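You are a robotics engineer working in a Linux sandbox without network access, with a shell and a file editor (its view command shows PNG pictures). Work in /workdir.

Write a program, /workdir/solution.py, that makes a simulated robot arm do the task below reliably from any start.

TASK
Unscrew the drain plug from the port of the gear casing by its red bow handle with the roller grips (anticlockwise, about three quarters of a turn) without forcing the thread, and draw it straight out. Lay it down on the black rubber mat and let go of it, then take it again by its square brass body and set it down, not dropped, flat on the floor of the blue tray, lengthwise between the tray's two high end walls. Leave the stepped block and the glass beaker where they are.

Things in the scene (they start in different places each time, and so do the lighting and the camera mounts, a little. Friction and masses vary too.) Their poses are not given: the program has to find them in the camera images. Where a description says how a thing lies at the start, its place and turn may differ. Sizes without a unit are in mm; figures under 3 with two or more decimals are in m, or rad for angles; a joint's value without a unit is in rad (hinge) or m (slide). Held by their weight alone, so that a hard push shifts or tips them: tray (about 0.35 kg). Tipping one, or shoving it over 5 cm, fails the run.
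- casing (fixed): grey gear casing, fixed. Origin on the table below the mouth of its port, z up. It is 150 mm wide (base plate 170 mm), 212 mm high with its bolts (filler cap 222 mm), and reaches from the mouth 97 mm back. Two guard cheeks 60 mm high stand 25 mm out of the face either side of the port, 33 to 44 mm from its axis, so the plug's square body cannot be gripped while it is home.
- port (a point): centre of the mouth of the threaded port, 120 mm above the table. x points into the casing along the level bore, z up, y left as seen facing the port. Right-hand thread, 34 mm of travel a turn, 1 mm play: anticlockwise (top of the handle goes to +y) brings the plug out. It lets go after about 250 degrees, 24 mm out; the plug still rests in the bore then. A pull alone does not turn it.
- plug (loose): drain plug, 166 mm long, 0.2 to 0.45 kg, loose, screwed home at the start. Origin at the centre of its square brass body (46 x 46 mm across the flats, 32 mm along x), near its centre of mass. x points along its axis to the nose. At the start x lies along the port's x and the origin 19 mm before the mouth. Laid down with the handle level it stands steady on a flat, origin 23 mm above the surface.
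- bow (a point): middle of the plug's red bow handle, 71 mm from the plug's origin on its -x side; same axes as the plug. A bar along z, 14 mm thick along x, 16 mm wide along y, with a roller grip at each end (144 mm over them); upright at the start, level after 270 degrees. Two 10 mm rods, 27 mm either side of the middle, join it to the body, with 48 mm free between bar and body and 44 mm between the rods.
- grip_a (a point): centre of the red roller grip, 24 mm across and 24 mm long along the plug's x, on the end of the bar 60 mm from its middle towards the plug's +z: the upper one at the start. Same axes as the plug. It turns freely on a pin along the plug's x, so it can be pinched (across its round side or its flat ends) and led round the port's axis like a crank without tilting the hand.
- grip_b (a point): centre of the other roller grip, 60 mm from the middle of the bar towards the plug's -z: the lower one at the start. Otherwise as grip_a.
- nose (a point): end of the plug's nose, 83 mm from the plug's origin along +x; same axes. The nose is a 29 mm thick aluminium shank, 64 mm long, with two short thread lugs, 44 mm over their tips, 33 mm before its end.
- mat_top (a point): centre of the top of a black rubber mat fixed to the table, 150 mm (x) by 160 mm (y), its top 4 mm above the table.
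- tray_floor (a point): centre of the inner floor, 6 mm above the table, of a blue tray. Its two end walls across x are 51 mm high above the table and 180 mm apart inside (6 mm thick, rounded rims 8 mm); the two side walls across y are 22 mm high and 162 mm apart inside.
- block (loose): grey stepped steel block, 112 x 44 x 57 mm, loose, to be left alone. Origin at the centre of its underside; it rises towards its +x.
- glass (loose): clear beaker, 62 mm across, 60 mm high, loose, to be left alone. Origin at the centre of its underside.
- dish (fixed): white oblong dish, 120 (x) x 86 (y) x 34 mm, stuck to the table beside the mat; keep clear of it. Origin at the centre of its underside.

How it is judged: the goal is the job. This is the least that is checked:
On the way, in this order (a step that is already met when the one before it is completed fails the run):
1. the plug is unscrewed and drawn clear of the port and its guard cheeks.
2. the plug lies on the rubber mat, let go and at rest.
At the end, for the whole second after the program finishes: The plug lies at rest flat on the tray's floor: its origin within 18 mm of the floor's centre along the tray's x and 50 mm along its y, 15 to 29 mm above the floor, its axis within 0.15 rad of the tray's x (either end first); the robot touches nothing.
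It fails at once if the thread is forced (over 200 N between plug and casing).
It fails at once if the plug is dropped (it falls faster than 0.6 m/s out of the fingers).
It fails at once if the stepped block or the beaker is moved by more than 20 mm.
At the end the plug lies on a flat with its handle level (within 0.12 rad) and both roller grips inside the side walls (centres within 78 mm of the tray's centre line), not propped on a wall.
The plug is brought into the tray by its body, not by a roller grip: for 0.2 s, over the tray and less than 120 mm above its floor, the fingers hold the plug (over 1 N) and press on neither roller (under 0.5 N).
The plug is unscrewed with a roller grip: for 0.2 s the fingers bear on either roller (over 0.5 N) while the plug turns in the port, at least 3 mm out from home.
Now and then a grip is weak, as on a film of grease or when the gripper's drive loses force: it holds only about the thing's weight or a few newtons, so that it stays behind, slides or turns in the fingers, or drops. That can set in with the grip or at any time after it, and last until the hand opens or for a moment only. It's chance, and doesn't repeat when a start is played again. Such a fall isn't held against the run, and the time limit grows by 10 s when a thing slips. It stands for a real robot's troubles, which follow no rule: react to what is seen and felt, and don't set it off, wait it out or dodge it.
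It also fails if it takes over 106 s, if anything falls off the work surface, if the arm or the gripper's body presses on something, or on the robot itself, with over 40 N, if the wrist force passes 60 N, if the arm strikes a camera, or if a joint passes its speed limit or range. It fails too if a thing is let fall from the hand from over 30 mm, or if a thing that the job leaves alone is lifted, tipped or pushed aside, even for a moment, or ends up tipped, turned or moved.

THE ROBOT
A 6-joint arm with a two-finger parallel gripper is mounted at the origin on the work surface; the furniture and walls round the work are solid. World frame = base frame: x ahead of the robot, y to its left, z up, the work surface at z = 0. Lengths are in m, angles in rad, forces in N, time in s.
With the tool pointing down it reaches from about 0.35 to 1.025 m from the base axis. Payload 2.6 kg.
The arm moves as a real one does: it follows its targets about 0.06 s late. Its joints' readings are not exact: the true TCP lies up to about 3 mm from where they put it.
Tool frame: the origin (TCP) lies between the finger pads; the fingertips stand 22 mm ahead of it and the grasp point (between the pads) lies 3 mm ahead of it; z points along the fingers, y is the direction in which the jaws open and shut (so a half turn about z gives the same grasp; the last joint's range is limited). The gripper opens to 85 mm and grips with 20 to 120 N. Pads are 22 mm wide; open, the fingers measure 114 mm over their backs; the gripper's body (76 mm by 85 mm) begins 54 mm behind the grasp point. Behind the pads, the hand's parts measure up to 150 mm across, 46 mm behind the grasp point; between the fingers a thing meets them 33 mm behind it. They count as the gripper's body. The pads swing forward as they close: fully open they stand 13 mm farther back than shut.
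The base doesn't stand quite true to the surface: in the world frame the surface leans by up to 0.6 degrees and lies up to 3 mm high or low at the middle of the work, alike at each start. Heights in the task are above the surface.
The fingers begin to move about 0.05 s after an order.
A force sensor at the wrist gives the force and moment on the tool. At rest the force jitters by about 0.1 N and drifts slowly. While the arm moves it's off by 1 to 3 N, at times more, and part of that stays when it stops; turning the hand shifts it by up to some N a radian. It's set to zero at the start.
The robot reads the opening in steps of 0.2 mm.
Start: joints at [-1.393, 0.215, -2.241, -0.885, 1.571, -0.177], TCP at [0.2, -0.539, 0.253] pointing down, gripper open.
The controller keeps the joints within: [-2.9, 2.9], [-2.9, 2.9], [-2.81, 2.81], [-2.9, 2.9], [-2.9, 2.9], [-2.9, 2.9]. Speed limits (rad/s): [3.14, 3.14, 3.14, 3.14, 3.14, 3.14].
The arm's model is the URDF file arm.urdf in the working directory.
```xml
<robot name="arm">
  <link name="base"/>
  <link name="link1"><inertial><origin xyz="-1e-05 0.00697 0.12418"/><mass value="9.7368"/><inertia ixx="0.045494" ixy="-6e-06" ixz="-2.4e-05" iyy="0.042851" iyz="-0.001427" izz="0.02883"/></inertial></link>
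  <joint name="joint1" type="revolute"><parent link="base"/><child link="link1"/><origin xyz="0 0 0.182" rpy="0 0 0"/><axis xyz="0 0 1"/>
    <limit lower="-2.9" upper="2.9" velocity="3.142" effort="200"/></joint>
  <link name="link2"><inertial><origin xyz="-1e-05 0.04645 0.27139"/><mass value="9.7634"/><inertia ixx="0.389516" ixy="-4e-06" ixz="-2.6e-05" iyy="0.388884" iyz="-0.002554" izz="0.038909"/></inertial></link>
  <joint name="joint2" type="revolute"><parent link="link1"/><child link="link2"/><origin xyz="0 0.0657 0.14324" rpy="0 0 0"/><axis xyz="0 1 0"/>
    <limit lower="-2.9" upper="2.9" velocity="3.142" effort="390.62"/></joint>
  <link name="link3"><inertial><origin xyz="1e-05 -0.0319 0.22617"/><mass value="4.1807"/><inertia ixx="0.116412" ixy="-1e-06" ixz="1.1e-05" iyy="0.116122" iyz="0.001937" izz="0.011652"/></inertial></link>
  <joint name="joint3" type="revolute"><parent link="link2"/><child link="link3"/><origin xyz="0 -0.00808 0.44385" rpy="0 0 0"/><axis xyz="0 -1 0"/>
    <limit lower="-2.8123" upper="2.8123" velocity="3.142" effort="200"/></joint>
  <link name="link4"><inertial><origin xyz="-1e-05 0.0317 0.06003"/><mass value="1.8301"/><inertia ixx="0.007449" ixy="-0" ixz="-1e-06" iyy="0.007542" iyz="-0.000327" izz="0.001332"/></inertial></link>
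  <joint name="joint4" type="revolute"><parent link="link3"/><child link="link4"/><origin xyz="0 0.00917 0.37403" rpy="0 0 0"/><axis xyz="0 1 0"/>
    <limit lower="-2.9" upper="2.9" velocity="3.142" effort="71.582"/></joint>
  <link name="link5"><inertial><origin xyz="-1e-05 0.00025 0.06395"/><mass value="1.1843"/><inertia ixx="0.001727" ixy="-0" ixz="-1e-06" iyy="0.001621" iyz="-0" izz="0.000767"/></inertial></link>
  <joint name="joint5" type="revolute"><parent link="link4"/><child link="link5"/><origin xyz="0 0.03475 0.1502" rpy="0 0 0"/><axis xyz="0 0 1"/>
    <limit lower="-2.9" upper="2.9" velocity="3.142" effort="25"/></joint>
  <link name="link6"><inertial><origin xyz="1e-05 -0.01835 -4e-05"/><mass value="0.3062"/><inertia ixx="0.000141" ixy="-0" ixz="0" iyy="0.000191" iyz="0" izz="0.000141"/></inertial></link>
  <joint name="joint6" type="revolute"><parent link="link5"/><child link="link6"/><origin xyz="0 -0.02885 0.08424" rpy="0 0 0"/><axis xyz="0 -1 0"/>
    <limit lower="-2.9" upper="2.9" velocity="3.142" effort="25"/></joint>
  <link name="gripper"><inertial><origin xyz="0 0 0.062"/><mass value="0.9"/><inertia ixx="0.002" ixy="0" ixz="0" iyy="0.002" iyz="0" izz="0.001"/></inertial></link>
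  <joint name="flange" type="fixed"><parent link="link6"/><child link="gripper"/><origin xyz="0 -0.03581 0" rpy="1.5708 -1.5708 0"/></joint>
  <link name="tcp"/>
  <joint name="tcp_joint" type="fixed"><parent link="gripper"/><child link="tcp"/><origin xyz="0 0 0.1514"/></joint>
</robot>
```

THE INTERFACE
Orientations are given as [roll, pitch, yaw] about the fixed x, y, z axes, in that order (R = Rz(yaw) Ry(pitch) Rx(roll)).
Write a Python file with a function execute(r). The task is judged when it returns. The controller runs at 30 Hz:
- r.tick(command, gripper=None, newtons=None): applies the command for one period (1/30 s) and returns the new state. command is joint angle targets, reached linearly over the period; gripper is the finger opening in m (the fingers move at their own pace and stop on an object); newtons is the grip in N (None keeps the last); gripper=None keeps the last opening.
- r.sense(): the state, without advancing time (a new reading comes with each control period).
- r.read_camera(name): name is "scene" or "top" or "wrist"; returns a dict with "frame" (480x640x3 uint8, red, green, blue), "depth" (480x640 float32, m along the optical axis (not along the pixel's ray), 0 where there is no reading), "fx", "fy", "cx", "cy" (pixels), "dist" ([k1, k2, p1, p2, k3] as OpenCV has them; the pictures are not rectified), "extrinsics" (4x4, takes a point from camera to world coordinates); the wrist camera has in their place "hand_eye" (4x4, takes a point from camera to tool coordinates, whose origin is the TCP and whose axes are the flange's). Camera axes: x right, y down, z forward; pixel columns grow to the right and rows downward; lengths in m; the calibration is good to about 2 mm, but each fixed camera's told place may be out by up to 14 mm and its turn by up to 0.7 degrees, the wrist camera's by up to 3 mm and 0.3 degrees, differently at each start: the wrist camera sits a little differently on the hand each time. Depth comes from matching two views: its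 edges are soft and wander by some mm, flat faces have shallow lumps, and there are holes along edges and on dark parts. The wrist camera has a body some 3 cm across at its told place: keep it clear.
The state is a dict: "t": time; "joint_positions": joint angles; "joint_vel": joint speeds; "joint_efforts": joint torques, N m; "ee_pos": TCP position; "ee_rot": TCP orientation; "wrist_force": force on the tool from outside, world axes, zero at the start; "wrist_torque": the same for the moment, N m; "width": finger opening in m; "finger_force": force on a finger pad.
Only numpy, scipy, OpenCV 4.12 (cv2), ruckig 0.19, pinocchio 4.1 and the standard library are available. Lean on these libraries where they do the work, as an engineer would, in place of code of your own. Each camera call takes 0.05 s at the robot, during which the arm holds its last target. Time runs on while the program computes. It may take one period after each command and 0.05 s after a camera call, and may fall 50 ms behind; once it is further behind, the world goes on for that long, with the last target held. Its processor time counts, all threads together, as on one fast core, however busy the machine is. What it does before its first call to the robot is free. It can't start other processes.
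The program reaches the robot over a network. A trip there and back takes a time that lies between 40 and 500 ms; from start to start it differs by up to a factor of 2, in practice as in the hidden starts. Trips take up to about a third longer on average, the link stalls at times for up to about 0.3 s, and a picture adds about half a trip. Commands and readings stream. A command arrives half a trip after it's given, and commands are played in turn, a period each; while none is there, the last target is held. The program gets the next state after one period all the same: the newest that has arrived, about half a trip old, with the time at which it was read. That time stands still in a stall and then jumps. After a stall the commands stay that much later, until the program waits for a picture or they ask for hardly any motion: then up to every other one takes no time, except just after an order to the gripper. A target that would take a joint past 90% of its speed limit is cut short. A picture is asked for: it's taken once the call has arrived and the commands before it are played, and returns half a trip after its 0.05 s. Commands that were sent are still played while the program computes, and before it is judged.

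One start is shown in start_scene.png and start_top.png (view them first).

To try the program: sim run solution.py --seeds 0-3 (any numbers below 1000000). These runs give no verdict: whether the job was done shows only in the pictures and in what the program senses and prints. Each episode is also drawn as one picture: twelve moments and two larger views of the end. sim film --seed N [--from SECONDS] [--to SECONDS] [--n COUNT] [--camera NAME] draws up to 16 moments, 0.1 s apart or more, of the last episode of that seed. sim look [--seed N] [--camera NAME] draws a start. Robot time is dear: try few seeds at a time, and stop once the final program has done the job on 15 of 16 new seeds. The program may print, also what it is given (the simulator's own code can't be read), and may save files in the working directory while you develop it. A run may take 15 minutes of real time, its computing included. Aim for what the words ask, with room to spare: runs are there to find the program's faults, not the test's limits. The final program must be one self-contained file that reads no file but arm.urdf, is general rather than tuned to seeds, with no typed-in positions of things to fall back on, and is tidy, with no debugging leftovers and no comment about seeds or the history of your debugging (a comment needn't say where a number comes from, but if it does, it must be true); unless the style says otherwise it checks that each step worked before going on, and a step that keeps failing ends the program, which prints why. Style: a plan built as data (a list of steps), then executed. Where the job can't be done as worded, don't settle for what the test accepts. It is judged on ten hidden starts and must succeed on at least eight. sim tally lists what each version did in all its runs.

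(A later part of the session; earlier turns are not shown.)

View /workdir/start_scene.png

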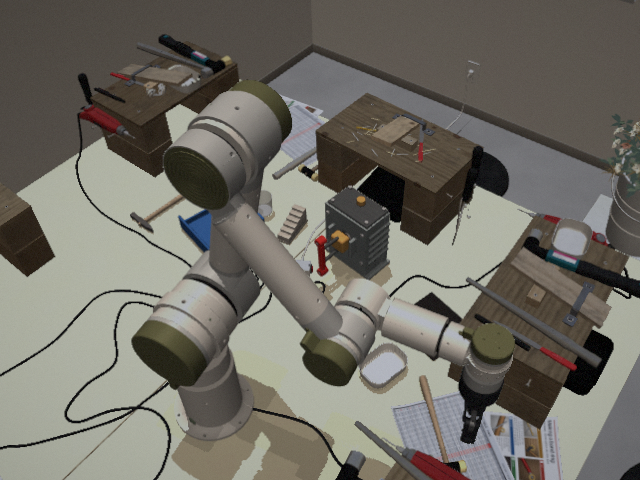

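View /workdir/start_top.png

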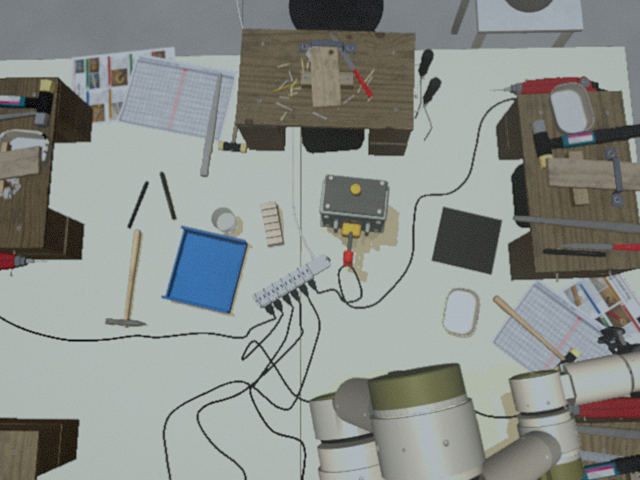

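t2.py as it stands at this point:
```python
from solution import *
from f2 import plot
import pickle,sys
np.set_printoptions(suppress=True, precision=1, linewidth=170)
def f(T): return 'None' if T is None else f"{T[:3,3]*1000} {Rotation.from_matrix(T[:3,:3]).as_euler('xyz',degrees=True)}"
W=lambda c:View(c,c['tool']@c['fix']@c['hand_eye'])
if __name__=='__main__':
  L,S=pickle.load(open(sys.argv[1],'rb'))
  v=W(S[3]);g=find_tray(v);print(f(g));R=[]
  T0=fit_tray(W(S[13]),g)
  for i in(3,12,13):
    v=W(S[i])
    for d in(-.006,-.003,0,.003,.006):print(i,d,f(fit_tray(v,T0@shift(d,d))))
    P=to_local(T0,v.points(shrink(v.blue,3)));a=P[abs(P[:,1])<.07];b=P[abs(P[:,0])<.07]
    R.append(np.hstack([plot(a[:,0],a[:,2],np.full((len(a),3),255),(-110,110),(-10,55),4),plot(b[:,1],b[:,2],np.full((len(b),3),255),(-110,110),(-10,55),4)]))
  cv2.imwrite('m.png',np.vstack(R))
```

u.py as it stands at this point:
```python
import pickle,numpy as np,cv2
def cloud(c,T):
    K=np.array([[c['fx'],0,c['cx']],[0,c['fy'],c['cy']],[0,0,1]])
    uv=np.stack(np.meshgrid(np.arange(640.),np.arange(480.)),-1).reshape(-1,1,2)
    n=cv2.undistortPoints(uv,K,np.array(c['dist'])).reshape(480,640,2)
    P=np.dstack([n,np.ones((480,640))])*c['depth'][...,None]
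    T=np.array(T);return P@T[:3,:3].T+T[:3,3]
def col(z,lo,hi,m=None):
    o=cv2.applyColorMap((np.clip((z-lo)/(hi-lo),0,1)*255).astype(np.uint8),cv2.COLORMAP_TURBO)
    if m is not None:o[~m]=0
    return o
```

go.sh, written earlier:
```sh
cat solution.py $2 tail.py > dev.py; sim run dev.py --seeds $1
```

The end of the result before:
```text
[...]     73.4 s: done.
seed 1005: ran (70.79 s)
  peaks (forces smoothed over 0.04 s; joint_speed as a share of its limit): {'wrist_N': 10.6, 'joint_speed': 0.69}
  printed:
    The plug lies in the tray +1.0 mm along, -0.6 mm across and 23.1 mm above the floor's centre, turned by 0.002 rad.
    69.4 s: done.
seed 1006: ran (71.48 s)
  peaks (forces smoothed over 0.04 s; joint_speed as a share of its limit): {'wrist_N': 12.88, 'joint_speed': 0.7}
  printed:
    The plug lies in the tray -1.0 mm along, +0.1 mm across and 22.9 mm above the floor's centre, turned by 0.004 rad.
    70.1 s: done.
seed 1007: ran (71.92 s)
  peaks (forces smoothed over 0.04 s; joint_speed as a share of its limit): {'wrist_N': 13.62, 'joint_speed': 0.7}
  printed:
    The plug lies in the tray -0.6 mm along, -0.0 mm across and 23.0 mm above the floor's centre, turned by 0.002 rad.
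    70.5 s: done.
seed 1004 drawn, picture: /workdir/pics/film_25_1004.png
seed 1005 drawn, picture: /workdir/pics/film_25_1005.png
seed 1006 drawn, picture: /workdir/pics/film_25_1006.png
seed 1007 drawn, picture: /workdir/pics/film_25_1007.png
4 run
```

```bash
cd /workdir; sim run solution.py --seeds 1008-1011; sim run solution.py --seeds 1012-1015
for s in $(seq 1000 1015); do sim look --seed $s --camera top; done | awk '{print $2}' > l2.txt
python3 - <<'E'
import cv2,numpy as np,glob
T=[]
for s,l in zip(range(1000,1016),open('l2.txt')):
    f=cv2.imread(glob.glob(f'pics/film_*_{s}.png')[0])[675:]
    a=cv2.imread(l.strip())[120:320,130:520];b=cv2.resize(f[:,600:],(640,480))[120:320,130:520]
    T.append(np.hstack([cv2.putText(a.copy(),str(s),(3,15),0,.5,(0,0,255),2),b,cv2.resize(f[:,:600],(220,200))]))
cv2.imwrite('m.png',np.vstack([np.hstack(T[i:i+2]) for i in range(0,16,2)]))
E
sim tally | tail -20
```

View /workdir/m.png

```text
seed 1008: ran (72.52 s)
  peaks (forces smoothed over 0.04 s; joint_speed as a share of its limit): {'wrist_N': 13.52, 'joint_speed': 0.7}
  printed:
    The plug lies in the tray -0.1 mm along, +0.4 mm across and 23.1 mm above the floor's centre, turned by 0.008 rad.
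    71.0 s: done.
seed 1009: ran (89.37 s)
  peaks (forces smoothed over 0.04 s; joint_speed as a share of its limit): {'wrist_N': 16.08, 'joint_speed': 0.7}
  printed:
    60.1 s, take by body: the plug fell out of the fingers
    The plug lies in the tray -2.6 mm along, -0.1 mm across and 23.1 mm above the floor's centre, turned by 0.008 rad.
    87.8 s: done.
seed 1010: ran (73.64 s)
  peaks (forces smoothed over 0.04 s; joint_speed as a share of its limit): {'wrist_N': 11.87, 'joint_speed': 0.7}
  printed:
    The plug lies in the tray +0.2 mm along, -0.8 mm across and 23.0 mm above the floor's centre, turned by 0.005 rad.
    72.2 s: done.
seed 1011: ran (7.35 s)
  peaks (forces smoothed over 0.04 s; joint_speed as a share of its limit): {'wrist_N': 3.22, 'joint_speed': 0.4}
  printed:
    5.0 s, measure mat and tray: too little of the tray is in view
    5.6 s, measure mat and tray: too little of the tray is in view
    5.9 s, measure mat and tray: too little of the tray is in view
    Stopping: 'measure mat and tray' failed 3 times.
seed 1008 drawn, picture: /workdir/pics/film_29_1008.png
seed 1009 drawn, picture: /workdir/pics/film_29_1009.png
seed 1010 drawn, picture: /workdir/pics/film_29_1010.png
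seed 1011 drawn, picture: /workdir/pics/film_29_1011.png
4 run
seed 1012: ran (73.62 s)
  peaks (forces smoothed over 0.04 s; joint_speed as a share of its limit): {'wrist_N': 10.35, 'joint_speed': 0.7}
  printed:
    The plug lies in the tray +0.8 mm along, -1.6 mm across and 23.1 mm above the floor's centre, turned by 0.005 rad.
    72.2 s: done.
seed 1013: ran (73.78 s)
  peaks (forces smoothed over 0.04 s; joint_speed as a share of its limit): {'wrist_N': 11.62, 'joint_speed': 0.69}
  printed:
    The plug lies in the tray +0.2 mm along, -0.2 mm across and 23.1 mm above the floor's centre, turned by 0.002 rad.
    72.3 s: done.
seed 1014: ran (74.11 s)
  peaks (forces smoothed over 0.04 s; joint_speed as a share of its limit): {'wrist_N': 16.21, 'joint_speed': 0.69}
  printed:
    The plug lies in the tray +0.7 mm along, +0.6 mm across and 23.3 mm above the floor's centre, turned by 0.005 rad.
    72.6 s: done.
seed 1015: ran (7.39 s)
  peaks (forces smoothed over 0.04 s; joint_speed as a share of its limit): {'wrist_N': 5.23, 'joint_speed': 0.39}
  printed:
    5.2 s, measure mat and tray: too little of the tray is in view
    5.6 s, measure mat and tray: too little of the tray is in view
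    5.9 s, measure mat and tray: too little of the tray is in view
    Stopping: 'measure mat and tray' failed 3 times.
seed 1012 drawn, picture: /workdir/pics/film_33_1012.png
seed 1013 drawn, picture: /workdir/pics/film_33_1013.png
seed 1014 drawn, picture: /workdir/pics/film_33_1014.png
seed 1015 drawn, picture: /workdir/pics/film_33_1015.png
4 run
versions 1-2: 3 runs
version 3, dev.py: 1 runs, on seeds 0; peak wrist force 22 N, highest fall 0 mm, largest shift of a thing to be left alone 0 mm
version 4, dev.py: 4 runs, on seeds 1-4; peak wrist force 22 N, highest fall 0 mm, largest shift of a thing to be left alone 0 mm
version 5, dev.py: 1 runs, on seeds 5; peak wrist force 23 N, highest fall 1 mm, largest shift of a thing to be left alone 0 mm
version 6, dev.py: 1 runs, on seeds 6; peak wrist force 19 N, highest fall 57 mm, largest shift of a thing to be left alone 0 mm
version 7, dev.py: 1 runs, on seeds 7; peak wrist force 22 N, highest fall 83 mm, largest shift of a thing to be left alone 0 mm
version 8, dev.py: 1 runs, on seeds 8; peak wrist force 23 N, highest fall 52 mm, largest shift of a thing to be left alone 0 mm
version 9, dev.py: 1 runs, on seeds 8; peak wrist force 33 N, highest fall 52 mm, largest shift of a thing to be left alone 0 mm
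version 10, dev.py: 1 runs, on seeds 20; peak wrist force 11 N, highest fall 106 mm, largest shift of a thing to be left alone 0 mm
version 11, dev.py: 1 runs, on seeds 71; peak wrist force 16 N, highest fall 0 mm, largest shift of a thing to be left alone 0 mm
version 12, dev.py: 1 runs, on seeds 17; peak wrist force 10 N, highest fall 0 mm, largest shift of a thing to be left alone 0 mm
version 13, dev.py: 1 runs, on seeds 17; peak wrist force 14 N, highest fall 3 mm, largest shift of a thing to be left alone 0 mm
version 14, solution.py as it stands: 16 runs, on seeds 1000-1015; peak wrist force 20 N, highest fall 0 mm, largest shift of a thing to be left alone 0 mm
```

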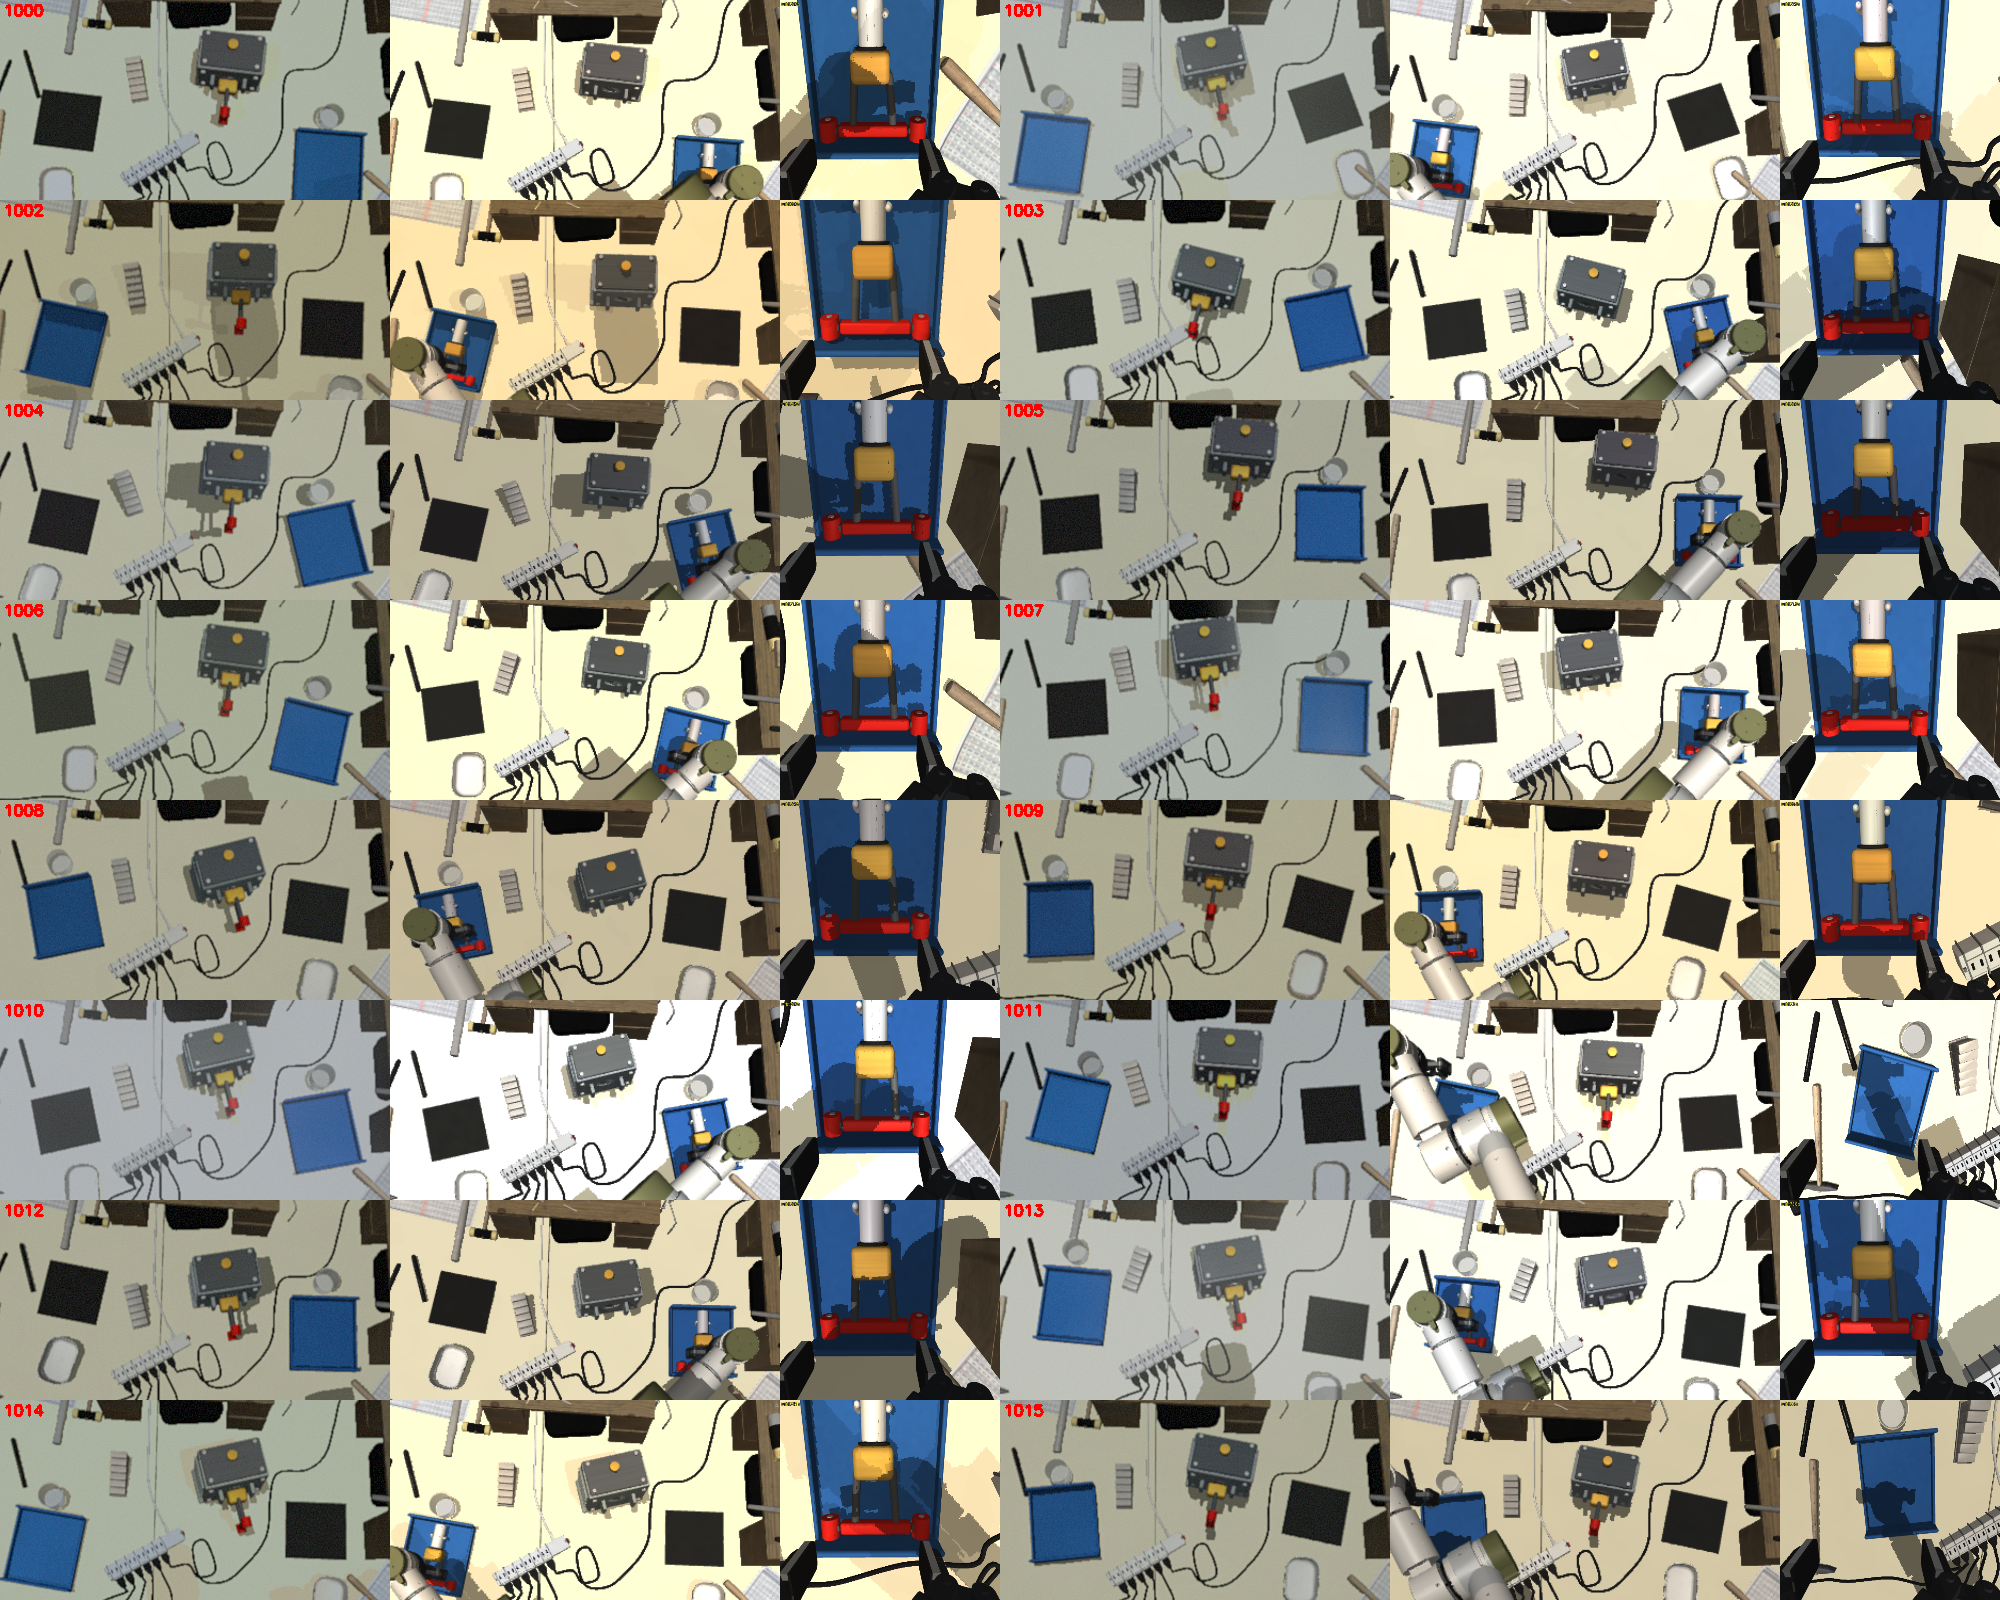

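```bash
cd /workdir; sh go.sh 1015 | tee o.txt; cat > t4.py <<'E'
from t2 import *
import glob
for n in glob.glob('d/r_*'):
  L,S=pickle.load(open(n,'rb'));c=[c for c in S if c['tag']=='measure_tray'][0];frame=find_tray(W(c));print(n,f(frame),end=' ')
  for view in [W(c)]+[W(c) for c in S if c['tag']=='set_in_tray']:
    points = view.points(shrink(view.blue, 3), stride=2)
    local, eye = to_local(frame, points), to_local(frame, view.eye)
    inside = TRAY_INNER_HALF - np.abs(local[:, :2])
    facing = np.sign(local[:, :2]) * eye[:2] < TRAY_INNER_HALF - 0.004
    wall = facing & (np.abs(inside) < 0.014) & (inside[:, ::-1] > 0.014)
    wall &= (local[:, 2:] > 0.004) & (local[:, 2:] < [0.038, 0.012]);print(wall.sum(0),end=' ')
  print()
L,S=pickle.load(open(sys.argv[1],'rb'));c=S[3];v=W(c)
from u import *
cv2.imwrite('m.png',np.hstack([c['frame'][...,::-1],np.dstack([v.blue*255]*3).astype(np.uint8),col(cloud(c,v.pose)[...,2],0,.06,c['depth']>0)]))
E
python3 t4.py $(grep -o 'd/r_[0-9]*.pkl' o.txt)
```

View /workdir/m.png

```text
seed 1015: ran (7.39 s)
  peaks (forces smoothed over 0.04 s; joint_speed as a share of its limit): {'wrist_N': 5.23, 'joint_speed': 0.39}
  printed:
       #5.2 measure_tray F6 [486.4 399.4  14.9] [0.7 0.7 5.3]
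    5.2 s, measure mat and tray: too little of the tray is in view
       #5.6 measure_tray F2 [486.4 399.4  14.9] [0.7 0.7 5.3]
    5.6 s, measure mat and tray: too little of the tray is in view
       #5.9 measure_tray F2 [486.4 399.4  14.9] [0.7 0.7 5.3]
    5.9 s, measure mat and tray: too little of the tray is in view
    Stopping: 'measure mat and tray' failed 3 times.
       log d/r_71758.pkl min q3 -2.24
seed 1015 drawn, picture: /workdir/pics/film_34_1015.png
1 run
d/r_70406.pkl [ 414.5 -268.1    8.5] [ -0.1   0.7 -12.7] [639 232] [1347  633] [1079  912] [2096  977] 
d/r_74134.pkl [416.6 408.6  12.9] [0.2 0.7 7.8] [689 215] [181 809] [2637  862] 
d/r_71758.pkl [495.6 373.1  10.9] [0.1 0.6 4.7] [310  14] 
d/r_73012.pkl [ 458.3 -288.5    7.6] [0.1 0.8 1.3] [697 232] [1052  901] [1860 1023] 
d/r_76538.pkl [458.4 370.8  10.9] [  0.1   0.7 -12.9] [716 228] [2049 1086] 
d/r_75925.pkl [ 470.4 -281.9    7.2] [ 0.2  0.7 -1.4] [649  75] [116 493] [1665  585] 
d/r_78647.pkl [ 455.8 -282.6    4.9] [-0.   0.6 -6.6] [687 209] [  3 790] [1689  987] 
d/r_80316.pkl [453.4 380.9  11. ] [-0.1  0.6 -3.2] [709 254] [1021 1020] [ 559 1007] [2064 1064] 
d/r_75098.pkl [512.2 360.2   9.5] [-0.2  0.6 -7.6] [687 219] [958 924] [2025 1053] 
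d/r_74768.pkl [467.8 383.4  11.5] [0.3 0.8 6.9] [426 228] [1428 1010] [1408  815] [ 678 1031] 
d/r_77347.pkl [517.8 367.4  12. ] [ 0.4  0.6 12.6] [691 239] [440 883] [1992 1158] 
d/r_80021.pkl [ 478.9 -288.9    3.4] [ 0.2  0.8 -8.6] [647 227] [457 809] [1360  846] 
d/r_77591.pkl [419.1 403.7  10.2] [0.1 0.6 9.2] [692 235] [900 953] [2031 1063]
```

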